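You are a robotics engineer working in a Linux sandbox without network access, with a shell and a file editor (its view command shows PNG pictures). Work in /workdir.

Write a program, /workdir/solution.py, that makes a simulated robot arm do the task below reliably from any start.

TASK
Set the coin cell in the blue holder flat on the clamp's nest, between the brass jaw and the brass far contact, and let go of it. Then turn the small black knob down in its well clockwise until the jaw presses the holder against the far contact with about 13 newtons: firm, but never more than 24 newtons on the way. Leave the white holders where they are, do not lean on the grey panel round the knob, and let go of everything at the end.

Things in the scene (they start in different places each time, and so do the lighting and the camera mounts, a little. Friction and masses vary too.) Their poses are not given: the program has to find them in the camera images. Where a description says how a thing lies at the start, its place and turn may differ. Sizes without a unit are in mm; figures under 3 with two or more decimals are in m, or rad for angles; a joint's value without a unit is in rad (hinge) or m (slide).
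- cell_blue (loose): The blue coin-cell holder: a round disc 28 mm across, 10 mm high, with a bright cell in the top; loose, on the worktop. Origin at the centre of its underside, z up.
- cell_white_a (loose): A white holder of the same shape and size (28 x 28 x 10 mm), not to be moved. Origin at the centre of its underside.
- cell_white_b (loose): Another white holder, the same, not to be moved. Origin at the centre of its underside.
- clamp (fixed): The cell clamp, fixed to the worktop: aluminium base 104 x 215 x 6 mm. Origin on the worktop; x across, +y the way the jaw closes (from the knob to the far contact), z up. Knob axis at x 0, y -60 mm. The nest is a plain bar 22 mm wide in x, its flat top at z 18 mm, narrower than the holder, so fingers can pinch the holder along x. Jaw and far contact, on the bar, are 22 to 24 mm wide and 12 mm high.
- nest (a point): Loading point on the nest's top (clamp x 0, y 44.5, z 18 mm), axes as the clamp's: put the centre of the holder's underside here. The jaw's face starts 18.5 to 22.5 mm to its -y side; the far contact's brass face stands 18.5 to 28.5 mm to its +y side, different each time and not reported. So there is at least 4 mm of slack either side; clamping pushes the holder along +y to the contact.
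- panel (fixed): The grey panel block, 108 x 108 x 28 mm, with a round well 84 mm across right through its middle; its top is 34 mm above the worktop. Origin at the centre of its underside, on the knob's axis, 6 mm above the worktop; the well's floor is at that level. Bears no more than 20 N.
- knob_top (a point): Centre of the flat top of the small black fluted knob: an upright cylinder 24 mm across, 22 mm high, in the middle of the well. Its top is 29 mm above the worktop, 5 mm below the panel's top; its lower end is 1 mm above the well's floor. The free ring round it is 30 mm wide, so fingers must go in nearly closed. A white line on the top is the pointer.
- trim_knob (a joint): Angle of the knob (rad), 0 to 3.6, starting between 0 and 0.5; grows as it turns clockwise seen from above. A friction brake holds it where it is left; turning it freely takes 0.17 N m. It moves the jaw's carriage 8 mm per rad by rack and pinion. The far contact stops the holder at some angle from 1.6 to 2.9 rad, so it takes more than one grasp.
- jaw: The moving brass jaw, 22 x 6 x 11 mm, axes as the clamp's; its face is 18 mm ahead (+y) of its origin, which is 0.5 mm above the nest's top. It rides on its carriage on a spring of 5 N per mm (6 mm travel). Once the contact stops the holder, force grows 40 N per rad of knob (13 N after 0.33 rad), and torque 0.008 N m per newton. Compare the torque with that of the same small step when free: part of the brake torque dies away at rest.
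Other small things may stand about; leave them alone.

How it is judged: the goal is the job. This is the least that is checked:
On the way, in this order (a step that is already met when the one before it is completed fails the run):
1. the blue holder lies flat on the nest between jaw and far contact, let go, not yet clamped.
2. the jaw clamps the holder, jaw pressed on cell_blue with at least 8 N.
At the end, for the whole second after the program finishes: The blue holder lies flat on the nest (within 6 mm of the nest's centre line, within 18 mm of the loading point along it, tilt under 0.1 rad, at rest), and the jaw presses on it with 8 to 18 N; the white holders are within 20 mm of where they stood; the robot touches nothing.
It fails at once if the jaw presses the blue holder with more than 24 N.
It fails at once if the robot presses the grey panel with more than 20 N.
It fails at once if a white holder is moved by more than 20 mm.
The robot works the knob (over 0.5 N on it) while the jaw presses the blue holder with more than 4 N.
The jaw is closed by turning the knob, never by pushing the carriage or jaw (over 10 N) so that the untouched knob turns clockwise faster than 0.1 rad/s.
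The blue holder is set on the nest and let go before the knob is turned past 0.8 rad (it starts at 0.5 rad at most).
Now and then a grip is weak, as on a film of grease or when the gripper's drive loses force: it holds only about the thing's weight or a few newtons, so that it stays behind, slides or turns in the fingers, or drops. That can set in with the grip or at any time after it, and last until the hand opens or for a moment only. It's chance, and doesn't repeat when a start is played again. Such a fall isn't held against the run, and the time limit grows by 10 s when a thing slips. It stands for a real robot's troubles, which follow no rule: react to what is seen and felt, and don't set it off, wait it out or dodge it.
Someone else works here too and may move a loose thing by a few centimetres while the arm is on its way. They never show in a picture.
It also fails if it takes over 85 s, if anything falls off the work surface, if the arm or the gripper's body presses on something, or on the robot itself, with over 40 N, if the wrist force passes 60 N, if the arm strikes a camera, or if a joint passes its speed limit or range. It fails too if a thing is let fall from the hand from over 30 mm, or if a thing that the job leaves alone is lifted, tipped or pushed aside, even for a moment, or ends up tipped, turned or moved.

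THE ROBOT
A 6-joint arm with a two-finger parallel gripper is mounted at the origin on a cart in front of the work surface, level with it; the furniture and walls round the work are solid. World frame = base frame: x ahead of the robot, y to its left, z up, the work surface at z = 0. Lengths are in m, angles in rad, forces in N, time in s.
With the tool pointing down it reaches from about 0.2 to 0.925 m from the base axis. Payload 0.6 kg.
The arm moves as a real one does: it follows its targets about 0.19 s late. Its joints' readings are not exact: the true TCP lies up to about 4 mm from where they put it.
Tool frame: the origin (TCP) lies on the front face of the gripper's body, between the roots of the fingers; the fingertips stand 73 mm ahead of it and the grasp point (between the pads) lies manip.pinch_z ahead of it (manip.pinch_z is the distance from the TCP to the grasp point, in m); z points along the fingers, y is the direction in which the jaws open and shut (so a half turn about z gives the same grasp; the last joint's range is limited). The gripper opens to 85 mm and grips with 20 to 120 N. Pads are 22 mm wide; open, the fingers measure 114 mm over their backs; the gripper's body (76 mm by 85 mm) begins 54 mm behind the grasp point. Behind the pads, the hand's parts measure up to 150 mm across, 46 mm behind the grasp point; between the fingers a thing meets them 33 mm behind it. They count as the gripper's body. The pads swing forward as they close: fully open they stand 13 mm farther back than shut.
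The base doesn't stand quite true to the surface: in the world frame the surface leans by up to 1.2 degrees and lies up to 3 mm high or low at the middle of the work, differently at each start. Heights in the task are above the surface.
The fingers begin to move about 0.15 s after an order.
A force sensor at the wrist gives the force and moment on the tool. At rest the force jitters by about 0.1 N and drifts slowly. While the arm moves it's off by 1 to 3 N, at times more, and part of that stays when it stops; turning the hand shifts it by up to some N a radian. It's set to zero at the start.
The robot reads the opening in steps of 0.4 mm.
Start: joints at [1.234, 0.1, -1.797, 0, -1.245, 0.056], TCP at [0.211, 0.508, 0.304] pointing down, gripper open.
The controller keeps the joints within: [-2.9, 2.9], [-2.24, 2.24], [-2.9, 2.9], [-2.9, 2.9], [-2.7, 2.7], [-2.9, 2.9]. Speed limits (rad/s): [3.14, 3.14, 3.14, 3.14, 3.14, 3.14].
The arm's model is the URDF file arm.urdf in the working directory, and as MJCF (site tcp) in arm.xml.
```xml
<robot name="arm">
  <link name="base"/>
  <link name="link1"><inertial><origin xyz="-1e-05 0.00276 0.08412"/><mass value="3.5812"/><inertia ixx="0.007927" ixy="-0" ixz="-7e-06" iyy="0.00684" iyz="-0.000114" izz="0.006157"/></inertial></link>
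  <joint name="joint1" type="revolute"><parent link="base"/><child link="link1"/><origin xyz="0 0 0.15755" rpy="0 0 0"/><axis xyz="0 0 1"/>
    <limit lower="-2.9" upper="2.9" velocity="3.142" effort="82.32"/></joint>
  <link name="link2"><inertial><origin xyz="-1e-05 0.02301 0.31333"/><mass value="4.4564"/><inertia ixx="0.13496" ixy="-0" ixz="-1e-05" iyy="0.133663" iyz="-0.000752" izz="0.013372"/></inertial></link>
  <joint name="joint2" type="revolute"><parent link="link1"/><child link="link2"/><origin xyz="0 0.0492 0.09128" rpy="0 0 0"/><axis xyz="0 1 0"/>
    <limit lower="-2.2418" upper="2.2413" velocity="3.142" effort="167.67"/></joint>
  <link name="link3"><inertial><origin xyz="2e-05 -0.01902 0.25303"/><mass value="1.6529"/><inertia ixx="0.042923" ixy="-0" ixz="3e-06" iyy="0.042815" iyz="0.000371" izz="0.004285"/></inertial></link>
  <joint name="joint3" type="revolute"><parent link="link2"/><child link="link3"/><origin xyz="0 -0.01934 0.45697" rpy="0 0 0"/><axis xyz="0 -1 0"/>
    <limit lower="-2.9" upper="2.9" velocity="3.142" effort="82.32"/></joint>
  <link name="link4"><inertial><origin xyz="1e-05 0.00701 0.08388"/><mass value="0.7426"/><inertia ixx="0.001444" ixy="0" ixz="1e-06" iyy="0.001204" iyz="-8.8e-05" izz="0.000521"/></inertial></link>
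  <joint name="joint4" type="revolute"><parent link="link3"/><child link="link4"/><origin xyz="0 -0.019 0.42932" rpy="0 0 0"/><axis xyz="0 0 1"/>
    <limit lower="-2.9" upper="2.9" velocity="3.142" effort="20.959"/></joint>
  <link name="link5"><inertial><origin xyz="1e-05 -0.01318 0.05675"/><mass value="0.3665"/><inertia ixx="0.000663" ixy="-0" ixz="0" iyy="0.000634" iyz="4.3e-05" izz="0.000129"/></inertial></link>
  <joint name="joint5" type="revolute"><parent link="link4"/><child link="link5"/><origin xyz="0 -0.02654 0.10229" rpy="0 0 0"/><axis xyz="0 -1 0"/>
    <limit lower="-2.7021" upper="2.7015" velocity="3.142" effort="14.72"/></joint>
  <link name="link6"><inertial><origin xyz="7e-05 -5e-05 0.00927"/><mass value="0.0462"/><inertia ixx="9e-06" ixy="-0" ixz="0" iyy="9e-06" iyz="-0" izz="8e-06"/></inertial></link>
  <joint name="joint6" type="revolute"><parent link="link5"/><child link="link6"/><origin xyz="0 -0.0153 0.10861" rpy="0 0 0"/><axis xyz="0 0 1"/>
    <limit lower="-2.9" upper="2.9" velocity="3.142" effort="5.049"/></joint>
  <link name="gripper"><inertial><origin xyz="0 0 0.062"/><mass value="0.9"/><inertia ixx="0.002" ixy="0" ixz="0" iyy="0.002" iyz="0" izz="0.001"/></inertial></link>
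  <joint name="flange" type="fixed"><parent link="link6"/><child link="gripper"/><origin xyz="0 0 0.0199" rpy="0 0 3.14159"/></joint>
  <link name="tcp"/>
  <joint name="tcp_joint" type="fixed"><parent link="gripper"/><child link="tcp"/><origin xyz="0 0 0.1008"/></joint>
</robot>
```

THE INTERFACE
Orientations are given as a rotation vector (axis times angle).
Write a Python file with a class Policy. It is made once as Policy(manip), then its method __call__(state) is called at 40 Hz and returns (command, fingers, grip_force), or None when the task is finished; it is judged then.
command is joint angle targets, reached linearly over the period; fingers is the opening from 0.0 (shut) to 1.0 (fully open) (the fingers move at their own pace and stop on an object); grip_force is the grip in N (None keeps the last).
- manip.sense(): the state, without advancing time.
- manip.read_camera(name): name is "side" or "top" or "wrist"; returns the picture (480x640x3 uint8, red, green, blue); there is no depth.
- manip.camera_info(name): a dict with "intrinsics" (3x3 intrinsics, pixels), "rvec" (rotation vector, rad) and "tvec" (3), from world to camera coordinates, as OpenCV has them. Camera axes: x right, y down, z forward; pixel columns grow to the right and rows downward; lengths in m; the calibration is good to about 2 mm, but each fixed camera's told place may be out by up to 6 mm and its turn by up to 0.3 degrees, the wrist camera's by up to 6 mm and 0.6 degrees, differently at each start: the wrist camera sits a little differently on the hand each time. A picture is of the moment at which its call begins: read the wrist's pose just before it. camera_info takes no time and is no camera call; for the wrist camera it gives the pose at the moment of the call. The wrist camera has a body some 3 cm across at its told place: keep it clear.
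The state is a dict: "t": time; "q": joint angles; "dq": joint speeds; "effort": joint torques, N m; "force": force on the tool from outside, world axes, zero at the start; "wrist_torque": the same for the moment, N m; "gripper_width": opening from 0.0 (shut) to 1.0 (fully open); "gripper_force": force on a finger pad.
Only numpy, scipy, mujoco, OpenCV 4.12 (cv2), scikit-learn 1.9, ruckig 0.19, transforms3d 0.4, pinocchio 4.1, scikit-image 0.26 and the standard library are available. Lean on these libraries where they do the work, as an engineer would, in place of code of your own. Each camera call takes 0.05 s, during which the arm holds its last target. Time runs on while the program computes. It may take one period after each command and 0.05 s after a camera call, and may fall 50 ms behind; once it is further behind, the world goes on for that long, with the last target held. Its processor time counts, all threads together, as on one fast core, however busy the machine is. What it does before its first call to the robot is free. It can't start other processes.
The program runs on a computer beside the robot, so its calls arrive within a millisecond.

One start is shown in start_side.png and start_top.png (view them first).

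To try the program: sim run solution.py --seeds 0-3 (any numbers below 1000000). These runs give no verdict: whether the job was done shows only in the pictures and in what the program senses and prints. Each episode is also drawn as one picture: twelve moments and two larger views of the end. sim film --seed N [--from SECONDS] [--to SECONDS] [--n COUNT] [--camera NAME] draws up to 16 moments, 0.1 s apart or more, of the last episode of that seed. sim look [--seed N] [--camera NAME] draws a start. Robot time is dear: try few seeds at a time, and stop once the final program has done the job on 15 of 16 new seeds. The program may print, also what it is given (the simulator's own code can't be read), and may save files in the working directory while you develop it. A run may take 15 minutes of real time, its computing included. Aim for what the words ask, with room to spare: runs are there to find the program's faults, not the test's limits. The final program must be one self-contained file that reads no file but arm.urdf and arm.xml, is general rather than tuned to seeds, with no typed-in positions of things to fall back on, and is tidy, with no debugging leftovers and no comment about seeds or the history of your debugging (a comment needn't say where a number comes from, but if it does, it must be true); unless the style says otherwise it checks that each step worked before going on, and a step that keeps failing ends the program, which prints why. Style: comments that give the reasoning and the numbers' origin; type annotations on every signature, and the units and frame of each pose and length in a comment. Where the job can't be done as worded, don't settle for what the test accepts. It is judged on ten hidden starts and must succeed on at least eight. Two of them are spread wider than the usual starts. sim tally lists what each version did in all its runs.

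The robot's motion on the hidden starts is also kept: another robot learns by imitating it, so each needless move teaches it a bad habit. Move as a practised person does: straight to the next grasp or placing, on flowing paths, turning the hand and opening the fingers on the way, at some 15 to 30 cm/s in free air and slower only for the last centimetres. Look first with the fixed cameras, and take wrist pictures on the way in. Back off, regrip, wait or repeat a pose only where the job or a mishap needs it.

```bash
cd /workdir; ls -la; cat arm.xml; sim --help; nproc; python -V
```

View /workdir/start_side.png

View /workdir/start_top.png

```text
total 876
drwxr-xr-x  3 agent agent   4096 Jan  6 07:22 .
drwxr-xr-x 23 root  root    4096 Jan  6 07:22 ..
-rw-r--r--  1 agent agent   3026 Jan  1  1970 arm.urdf
-rw-r--r--  1 agent agent   2065 Jan  1  1970 arm.xml
drwxr-xr-x  2 agent agent   4096 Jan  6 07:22 pics
-rw-r--r--  1 agent agent 352218 Jan  1  1970 start_side.png
-rw-r--r--  1 agent agent 520250 Jan  1  1970 start_top.png
<mujoco model="arm">
  <compiler angle="radian" eulerseq="XYZ"/>
  <worldbody>
    <body name="link1" pos="0 0 0.15755" euler="0 0 0">
      <joint name="joint1" axis="0 0 1" range="-2.9 2.9" armature="1.83"/>
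      <inertial pos="-1e-05 0.00276 0.08412" mass="3.5812" fullinertia="0.007927 0.00684 0.006157 -0 -7e-06 -0.000114"/>
      <body name="link2" pos="0 0.0492 0.09128" euler="0 0 0">
        <joint name="joint2" axis="0 1 0" range="-2.2418 2.2413" armature="4.4"/>
        <inertial pos="-1e-05 0.02301 0.31333" mass="4.4564" fullinertia="0.13496 0.133663 0.013372 -0 -1e-05 -0.000752"/>
        <body name="link3" pos="0 -0.01934 0.45697" euler="0 0 0">
          <joint name="joint3" axis="0 -1 0" range="-2.9 2.9" armature="1.55"/>
          <inertial pos="2e-05 -0.01902 0.25303" mass="1.6529" fullinertia="0.042923 0.042815 0.004285 -0 3e-06 0.000371"/>
          <body name="link4" pos="0 -0.019 0.42932" euler="0 0 0">
            <joint name="joint4" axis="0 0 1" range="-2.9 2.9" armature="0.279"/>
            <inertial pos="1e-05 0.00701 0.08388" mass="0.7426" fullinertia="0.001444 0.001204 0.000521 0 1e-06 -8.8e-05"/>
            <body name="link5" pos="0 -0.02654 0.10229" euler="0 0 0">
              <joint name="joint5" axis="0 -1 0" range="-2.7021 2.7015" armature="0.238"/>
              <inertial pos="1e-05 -0.01318 0.05675" mass="0.3665" fullinertia="0.000663 0.000634 0.000129 -0 0 4.3e-05"/>
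              <body name="link6" pos="0 -0.0153 0.10861" euler="0 0 0">
                <joint name="joint6" axis="0 0 1" range="-2.9 2.9" armature="0.00859"/>
                <inertial pos="7e-05 -5e-05 0.00927" mass="0.0462" fullinertia="9e-06 9e-06 8e-06 -0 0 -0"/>
                <body name="gripper" pos="0 0 0.0199" euler="0 0 3.14159">
                  <inertial pos="0 0 0.062" mass="0.9" diaginertia="0.002 0.002 0.001"/>
                  <site name="tcp" pos="0 0 0.1008"/>
                </body>
              </body>
            </body>
          </body>
        </body>
      </body>
    </body>
  </worldbody>
</mujoco>usage: sim [-h] {run,look,film,tally} ...

positional arguments:
  {run,look,film,tally}

options:
  -h, --help            show this help message and exit
4
Python 3.13.15
```

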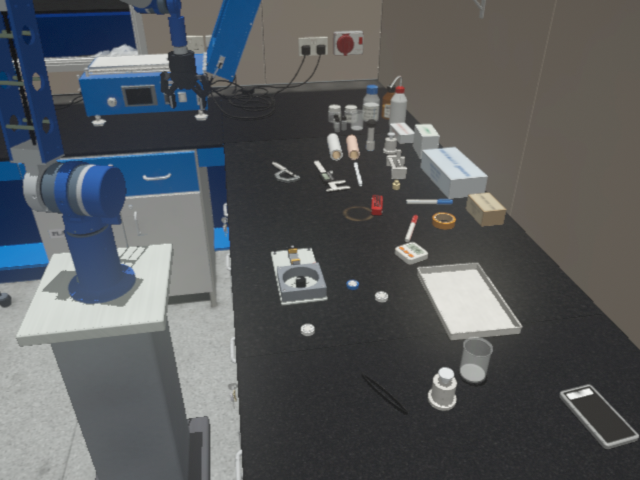

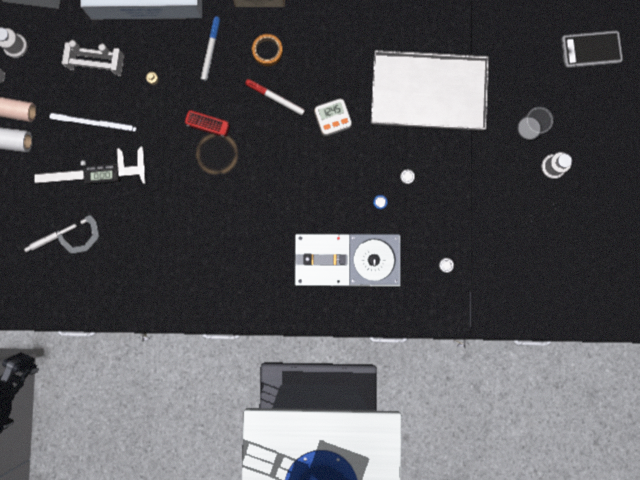

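```bash
cd /workdir; for c in run look film tally; do sim $c --help; done; ls pics; sim tally; python -c "
import cv2
a=cv2.imread('start_top.png')[160:310,280:480]; cv2.imwrite('/tmp/a.png',cv2.resize(a,None,fx=5,fy=5,interpolation=cv2.INTER_CUBIC))
a=cv2.imread('start_side.png')[230:350,250:410]; cv2.imwrite('/tmp/b.png',cv2.resize(a,None,fx=6,fy=6,interpolation=cv2.INTER_CUBIC))"
```

View /tmp/a.png

View /tmp/b.png

```text
usage: sim run [-h] [--seeds SEEDS] [--film] program

positional arguments:
  program

options:
  -h, --help     show this help message and exit
  --seeds SEEDS
  --film
usage: sim look [-h] [--seed SEED] [--camera CAMERA]

options:
  -h, --help       show this help message and exit
  --seed SEED
  --camera CAMERA
usage: sim film [-h] [--seed SEED] [--from START] [--to STOP] [--n N]
                [--camera CAMERA]

options:
  -h, --help       show this help message and exit
  --seed SEED
  --from START
  --to STOP
  --n N
  --camera CAMERA
usage: sim tally [-h] [program]

positional arguments:
  program

options:
  -h, --help  show this help message and exit
no runs yet
```

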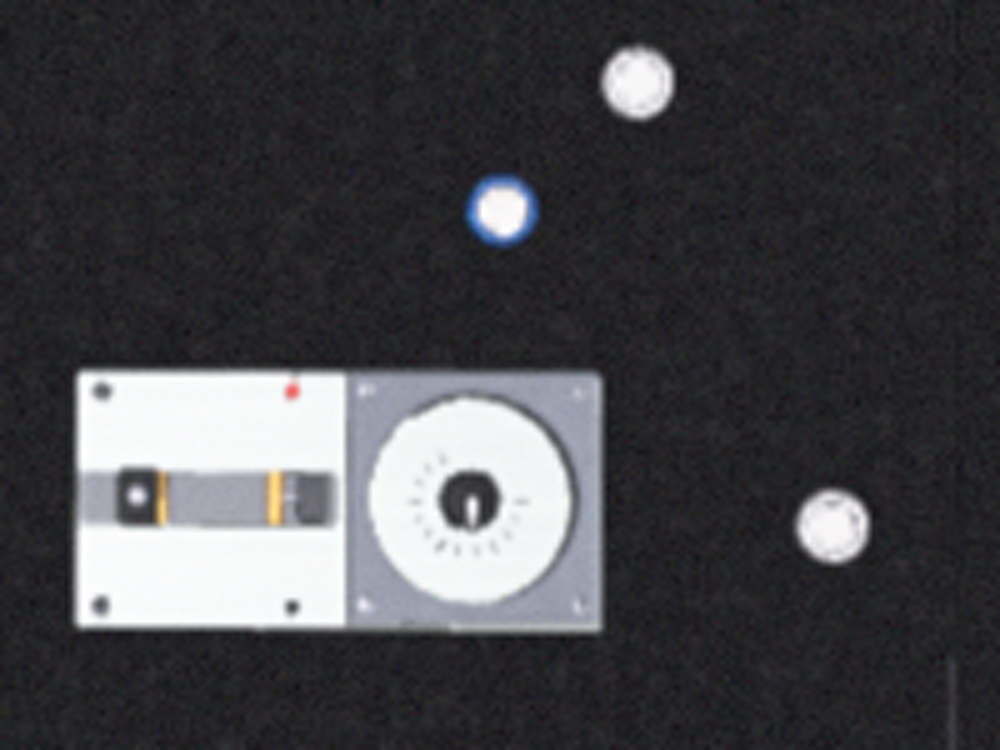

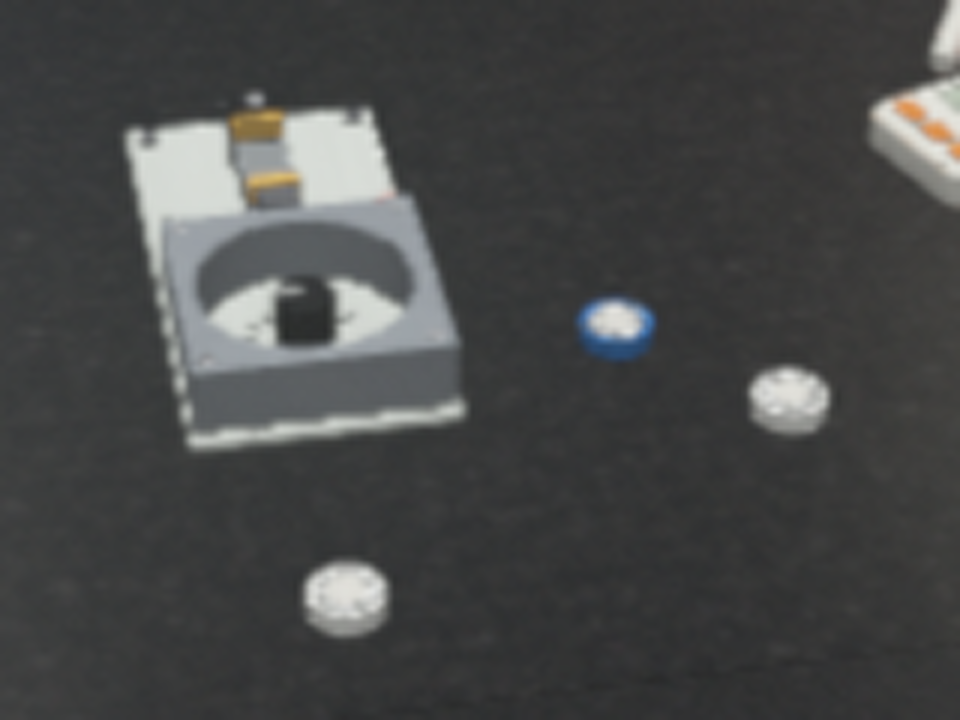

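```bash
cd /workdir; for s in 0 1 2 3 4 5 6 7 8 9 10 11; do sim look --seed $s --camera top; done; sim look --seed 0 --camera wrist; sim look --seed 1; ls pics
```

```text
picture: /workdir/pics/look_1.png
picture: /workdir/pics/look_2.png
picture: /workdir/pics/look_3.png
picture: /workdir/pics/look_4.png
picture: /workdir/pics/look_5.png
picture: /workdir/pics/look_6.png
picture: /workdir/pics/look_7.png
picture: /workdir/pics/look_8.png
picture: /workdir/pics/look_9.png
picture: /workdir/pics/look_10.png
picture: /workdir/pics/look_11.png
picture: /workdir/pics/look_12.png
picture: /workdir/pics/look_13.png
picture: /workdir/pics/look_14.png
look_1.png
look_10.png
look_11.png
look_12.png
look_13.png
look_14.png
look_2.png
look_3.png
look_4.png
look_5.png
look_6.png
look_7.png
look_8.png
look_9.png
```

```bash
cd /workdir; python -c "
import cv2,numpy as np
I=[cv2.imread(f'pics/look_{i}.png') for i in range(1,15)]
print([i.shape for i in I])
I=[cv2.resize(i,(640,480)) for i in I]
cv2.imwrite('/tmp/a.png',np.vstack([np.hstack(I[k*3:k*3+3]) for k in range(4)]))
"
```

View /tmp/a.png

View /workdir/pics/look_13.png

```text
[(480, 640, 3), (480, 640, 3), (480, 640, 3), (480, 640, 3), (480, 640, 3), (480, 640, 3), (480, 640, 3), (480, 640, 3), (480, 640, 3), (480, 640, 3), (480, 640, 3), (480, 640, 3), (480, 640, 3), (480, 640, 3)]
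```

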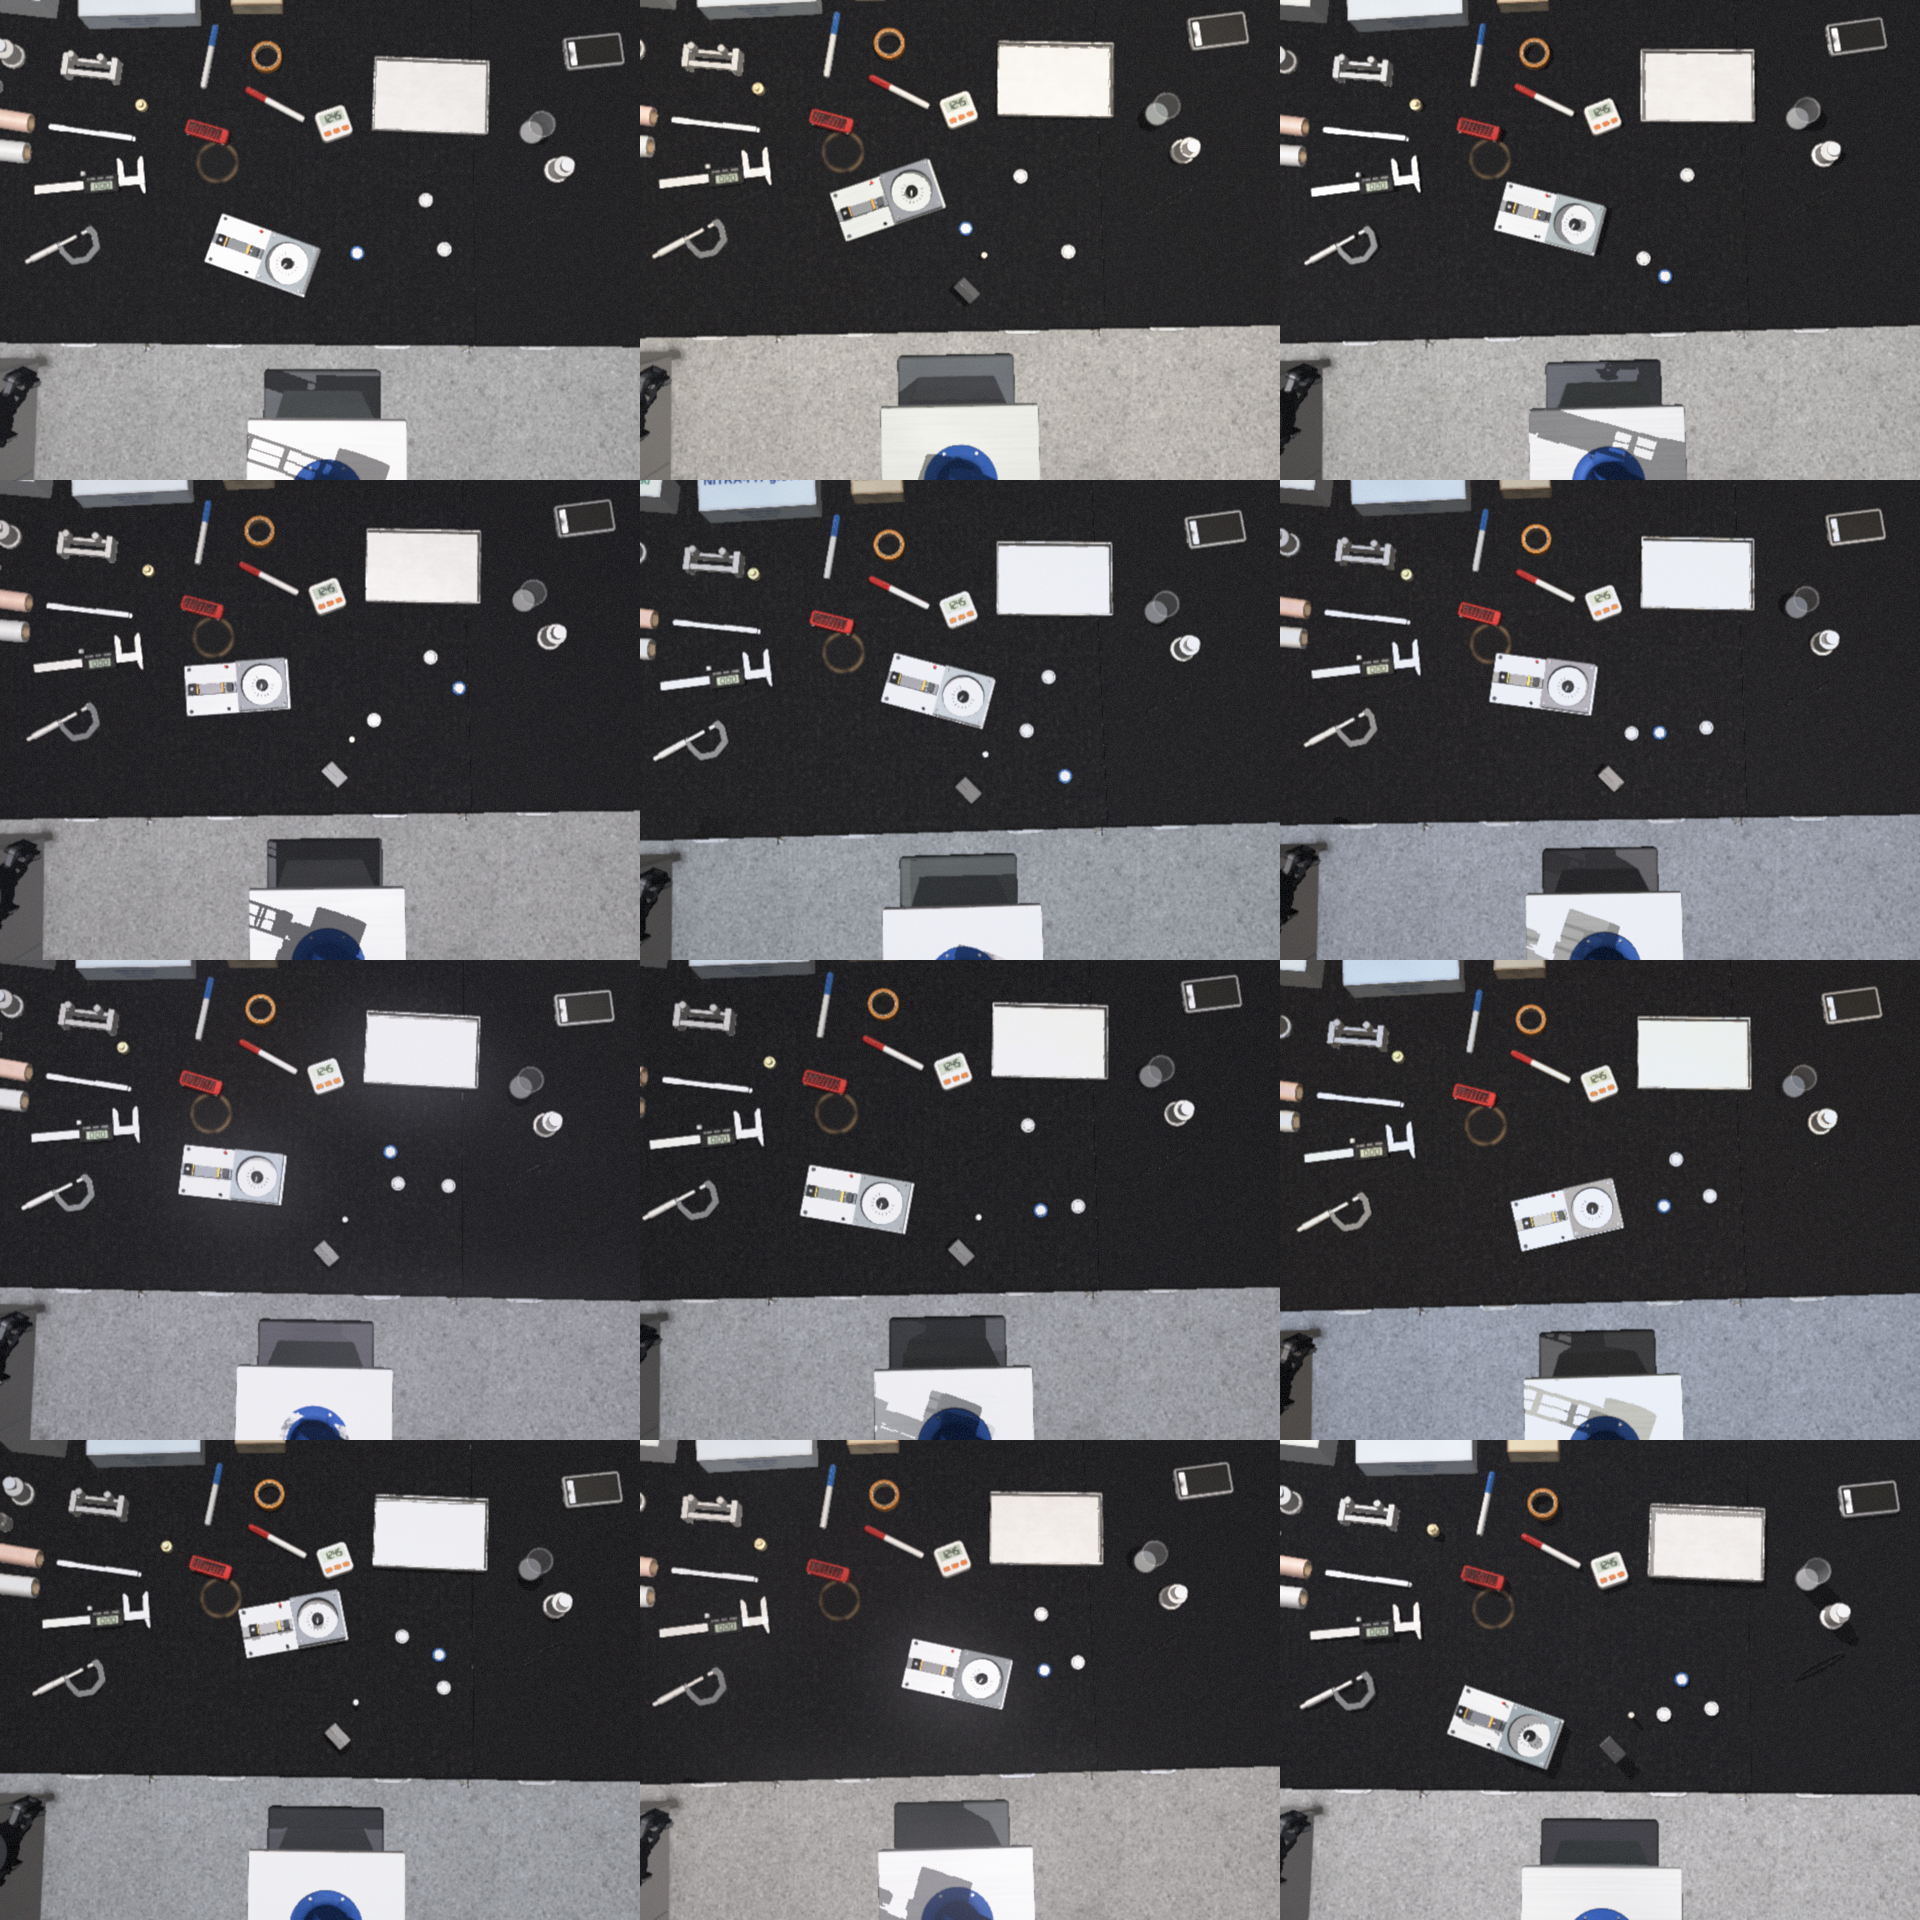

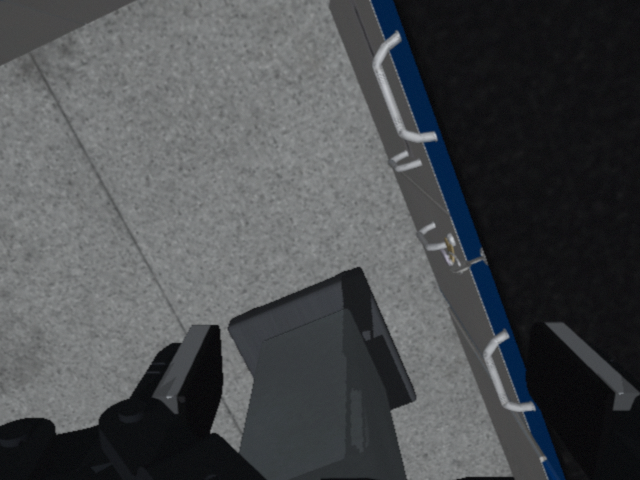

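```bash
mkdir -p /workdir/dev; cd /workdir; cat > dev/p0.py <<'E'
import numpy as np, pickle, os, time, mujoco, cv2
class Policy:
    def __init__(s,m):
        s.m=m
    def __call__(s,st):
        m=s.m
        print(st, m.pinch_z, [a for a in dir(m) if not a.startswith('_')], os.getcwd())
        d={'st':st}
        mod=mujoco.MjModel.from_xml_path('arm.xml'); da=mujoco.MjData(mod); da.qpos[:]=st['q']; mujoco.mj_kinematics(mod,da)
        p=da.site_xpos[0]; R=da.site_xmat[0].reshape(3,3); print(p,R)
        for c in ('top','side','wrist'):
            i=m.camera_info(c); d[c]=(i,m.read_camera(c))
            Rc=cv2.Rodrigues(np.array(i['rvec']))[0]; C=-Rc.T@np.array(i['tvec'])
            print(c,i,C,Rc.T)
        print('cam in tool',R.T@(C-p),R.T@Rc.T)
        pickle.dump(d,open(f'dev/s_{time.time_ns()}.pkl','wb'))
        return None
E
sim run dev/p0.py --seeds 0-1; ls dev
```

```text
seed 0: ran (1.45 s)
  peaks (forces smoothed over 0.04 s; joint_speed as a share of its limit): {'wrist_N': 0.02, 'joint_speed': 0.0}
  printed:
    {'t': 0.0, 'q': array([ 1.23439890e+00,  9.98106782e-02, -1.79841699e+00,  6.68116972e-05,
           -1.24473244e+00,  5.63915282e-02]), 'dq': array([ 0.00069459, -0.0005314 , -0.00187333, -0.00059472, -0.0004233 ,
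           -0.00019524]), 'effort': array([-3.86860998e-02, -1.92679472e+01,  1.39156091e+01, -4.65543929e-01,
           -8.56420464e-03,  2.62908697e-03]), 'force': array([0., 0., 0.]), 'wrist_torque': array([-4.83649169e-05, -6.80509832e-04,  4.11647475e-04]), 'gripper_force': 0.0, 'gripper_width': 0.9986065573770491} 0.0539 ['PlanningError', 'camera_info', 'pinch_z', 'read_camera', 'sense'] /workdir
    [0.21031209 0.50761706 0.30324115] [[ 3.82783474e-01  9.23837946e-01 -5.11123406e-04]
     [ 9.23837074e-01 -3.82783815e-01 -1.26991209e-03]
     [-1.36884274e-03  1.39066092e-05 -9.99999063e-01]]
    top {'intrinsics': array([[665.30393563,   0.        , 314.47898603],
           [  0.        , 665.30393563, 238.31723866],
           [  0.        ,   0.        ,   1.        ]]), 'rvec': array([ 2.17786387, -2.17287887,  0.07802271]), 'tvec': array([0.02618743, 0.51781593, 1.32639933])} [0.4084414  0.01442385 1.36422941] [[ 0.00267444 -0.99670084  0.08111896]
     [-0.99995202 -0.00190103  0.00961   ]
     [-0.00942409 -0.08114077 -0.9966581 ]]
    side {'intrinsics': array([[535.05744824,   0.        , 318.11180288],
           [  0.        , 535.05744824, 240.33248547],
           [  0.        ,   0.        ,   1.        ]]), 'rvec': array([ 2.10242146, -0.21601457,  0.09016793]), 'tvec': array([-0.48571366,  0.10614157,  1.25979528])} [ 0.29811874 -1.10182473  0.72895502] [[ 0.98141216 -0.11760953  0.15165147]
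     [-0.19052489 -0.5022598   0.84346628]
     [-0.02303124 -0.85668144 -0.51533142]]
    wrist {'intrinsics': array([[506.62174284,   0.        , 321.999398  ],
           [  0.        , 506.62174284, 233.19396463],
           [  0.        ,   0.        ,   1.        ]]), 'rvec': array([-2.8258635 ,  0.56200144,  0.07437296]), 'tvec': array([0.01260576, 0.49615762, 0.52051862])} [0.22354394 0.57304671 0.37271503] [[ 9.23918529e-01 -3.69350094e-01 -9.97750461e-02]
     [-3.82589180e-01 -8.91765240e-01 -2.41620106e-01]
     [ 2.66491048e-04  2.61410146e-01 -9.65227778e-01]]
    cam in tool [ 0.06541617 -0.01282036 -0.06956367] [[ 2.10310609e-04 -9.65584731e-01 -2.60088606e-01]
     [ 9.99999946e-01  1.37303437e-04  2.98869285e-04]
     [-2.52872559e-04 -2.60088655e-01  9.65584708e-01]]
seed 1: ran (1.45 s)
  peaks (forces smoothed over 0.04 s; joint_speed as a share of its limit): {'wrist_N': 0.02, 'joint_speed': 0.0}
  printed:
    {'t': 0.0, 'q': array([ 1.23441524e+00,  9.98140884e-02, -1.79711809e+00,  7.13002932e-05,
           -1.24474861e+00,  5.64018207e-02]), 'dq': array([-3.16660905e-04,  1.46124895e-04, -3.77232994e-04, -8.88003485e-05,
            3.38993410e-04,  1.31496338e-03]), 'effort': array([-2.81610161e-01, -1.88799061e+01,  1.48617178e+01, -4.88724046e-01,
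            3.50790432e-02,  6.19233659e-03]), 'force': array([0., 0., 0.]), 'wrist_torque': array([0.0078875 , 0.00525803, 0.0029721 ]), 'gripper_force': 0.0, 'gripper_width': 0.9986065573770491} 0.0539 ['PlanningError', 'camera_info', 'pinch_z', 'read_camera', 'sense'] /workdir
    [0.21047317 0.50810783 0.30389285] [[ 3.82779521e-01  9.23839721e-01 -9.28508768e-05]
     [ 9.23839721e-01 -3.82779527e-01 -6.09052767e-05]
     [-9.18081285e-05 -6.24660355e-05 -9.99999994e-01]]
    top {'intrinsics': array([[665.30393563,   0.        , 314.47898603],
           [  0.        , 665.30393563, 238.31723866],
           [  0.        ,   0.        ,   1.        ]]), 'rvec': array([ 2.18346901, -2.22545787,  0.05265464]), 'tvec': array([0.01924467, 0.48442131, 1.33984492])} [0.4302269  0.02040596 1.35819998] [[-0.01918537 -0.99900089  0.04036261]
     [-0.99979193  0.01888949 -0.00769922]
     [ 0.0069291  -0.04050192 -0.99915543]]
    side {'intrinsics': array([[535.05744824,   0.        , 318.11180288],
           [  0.        , 535.05744824, 240.33248547],
           [  0.        ,   0.        ,   1.        ]]), 'rvec': array([ 2.15129318, -0.2024943 ,  0.07231136]), 'tvec': array([-0.49128584,  0.08350211,  1.27639684])} [ 0.32810721 -1.08781234  0.76585458] [[ 0.98459624 -0.1173711   0.1295927 ]
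     [-0.17290965 -0.54370904  0.82126898]
     [-0.02593252 -0.83102618 -0.55562847]]
    wrist {'intrinsics': array([[506.62174284,   0.        , 321.999398  ],
           [  0.        , 506.62174284, 233.19396463],
           [  0.        ,   0.        ,   1.        ]]), 'rvec': array([-2.82713234,  0.56222424,  0.07414848]), 'tvec': array([0.01266514, 0.49705071, 0.52070927])} [0.22367578 0.57345744 0.37346173] [[ 9.23922107e-01 -3.69451052e-01 -9.93673019e-02]
     [-3.82580588e-01 -8.92087985e-01 -2.40439433e-01]
     [ 1.86225321e-04  2.60163308e-01 -9.65564611e-01]]
    cam in tool [ 0.06541987 -0.01282175 -0.06957409] [[ 2.15300628e-04 -9.65588497e-01 -2.60074620e-01]
     [ 9.99999946e-01  1.43208355e-04  2.96146837e-04]
     [-2.48711121e-04 -2.60074670e-01  9.65588476e-01]]
2 run
p0.py
s_1799220250697118912.pkl
s_1799220251235337962.pkl
```

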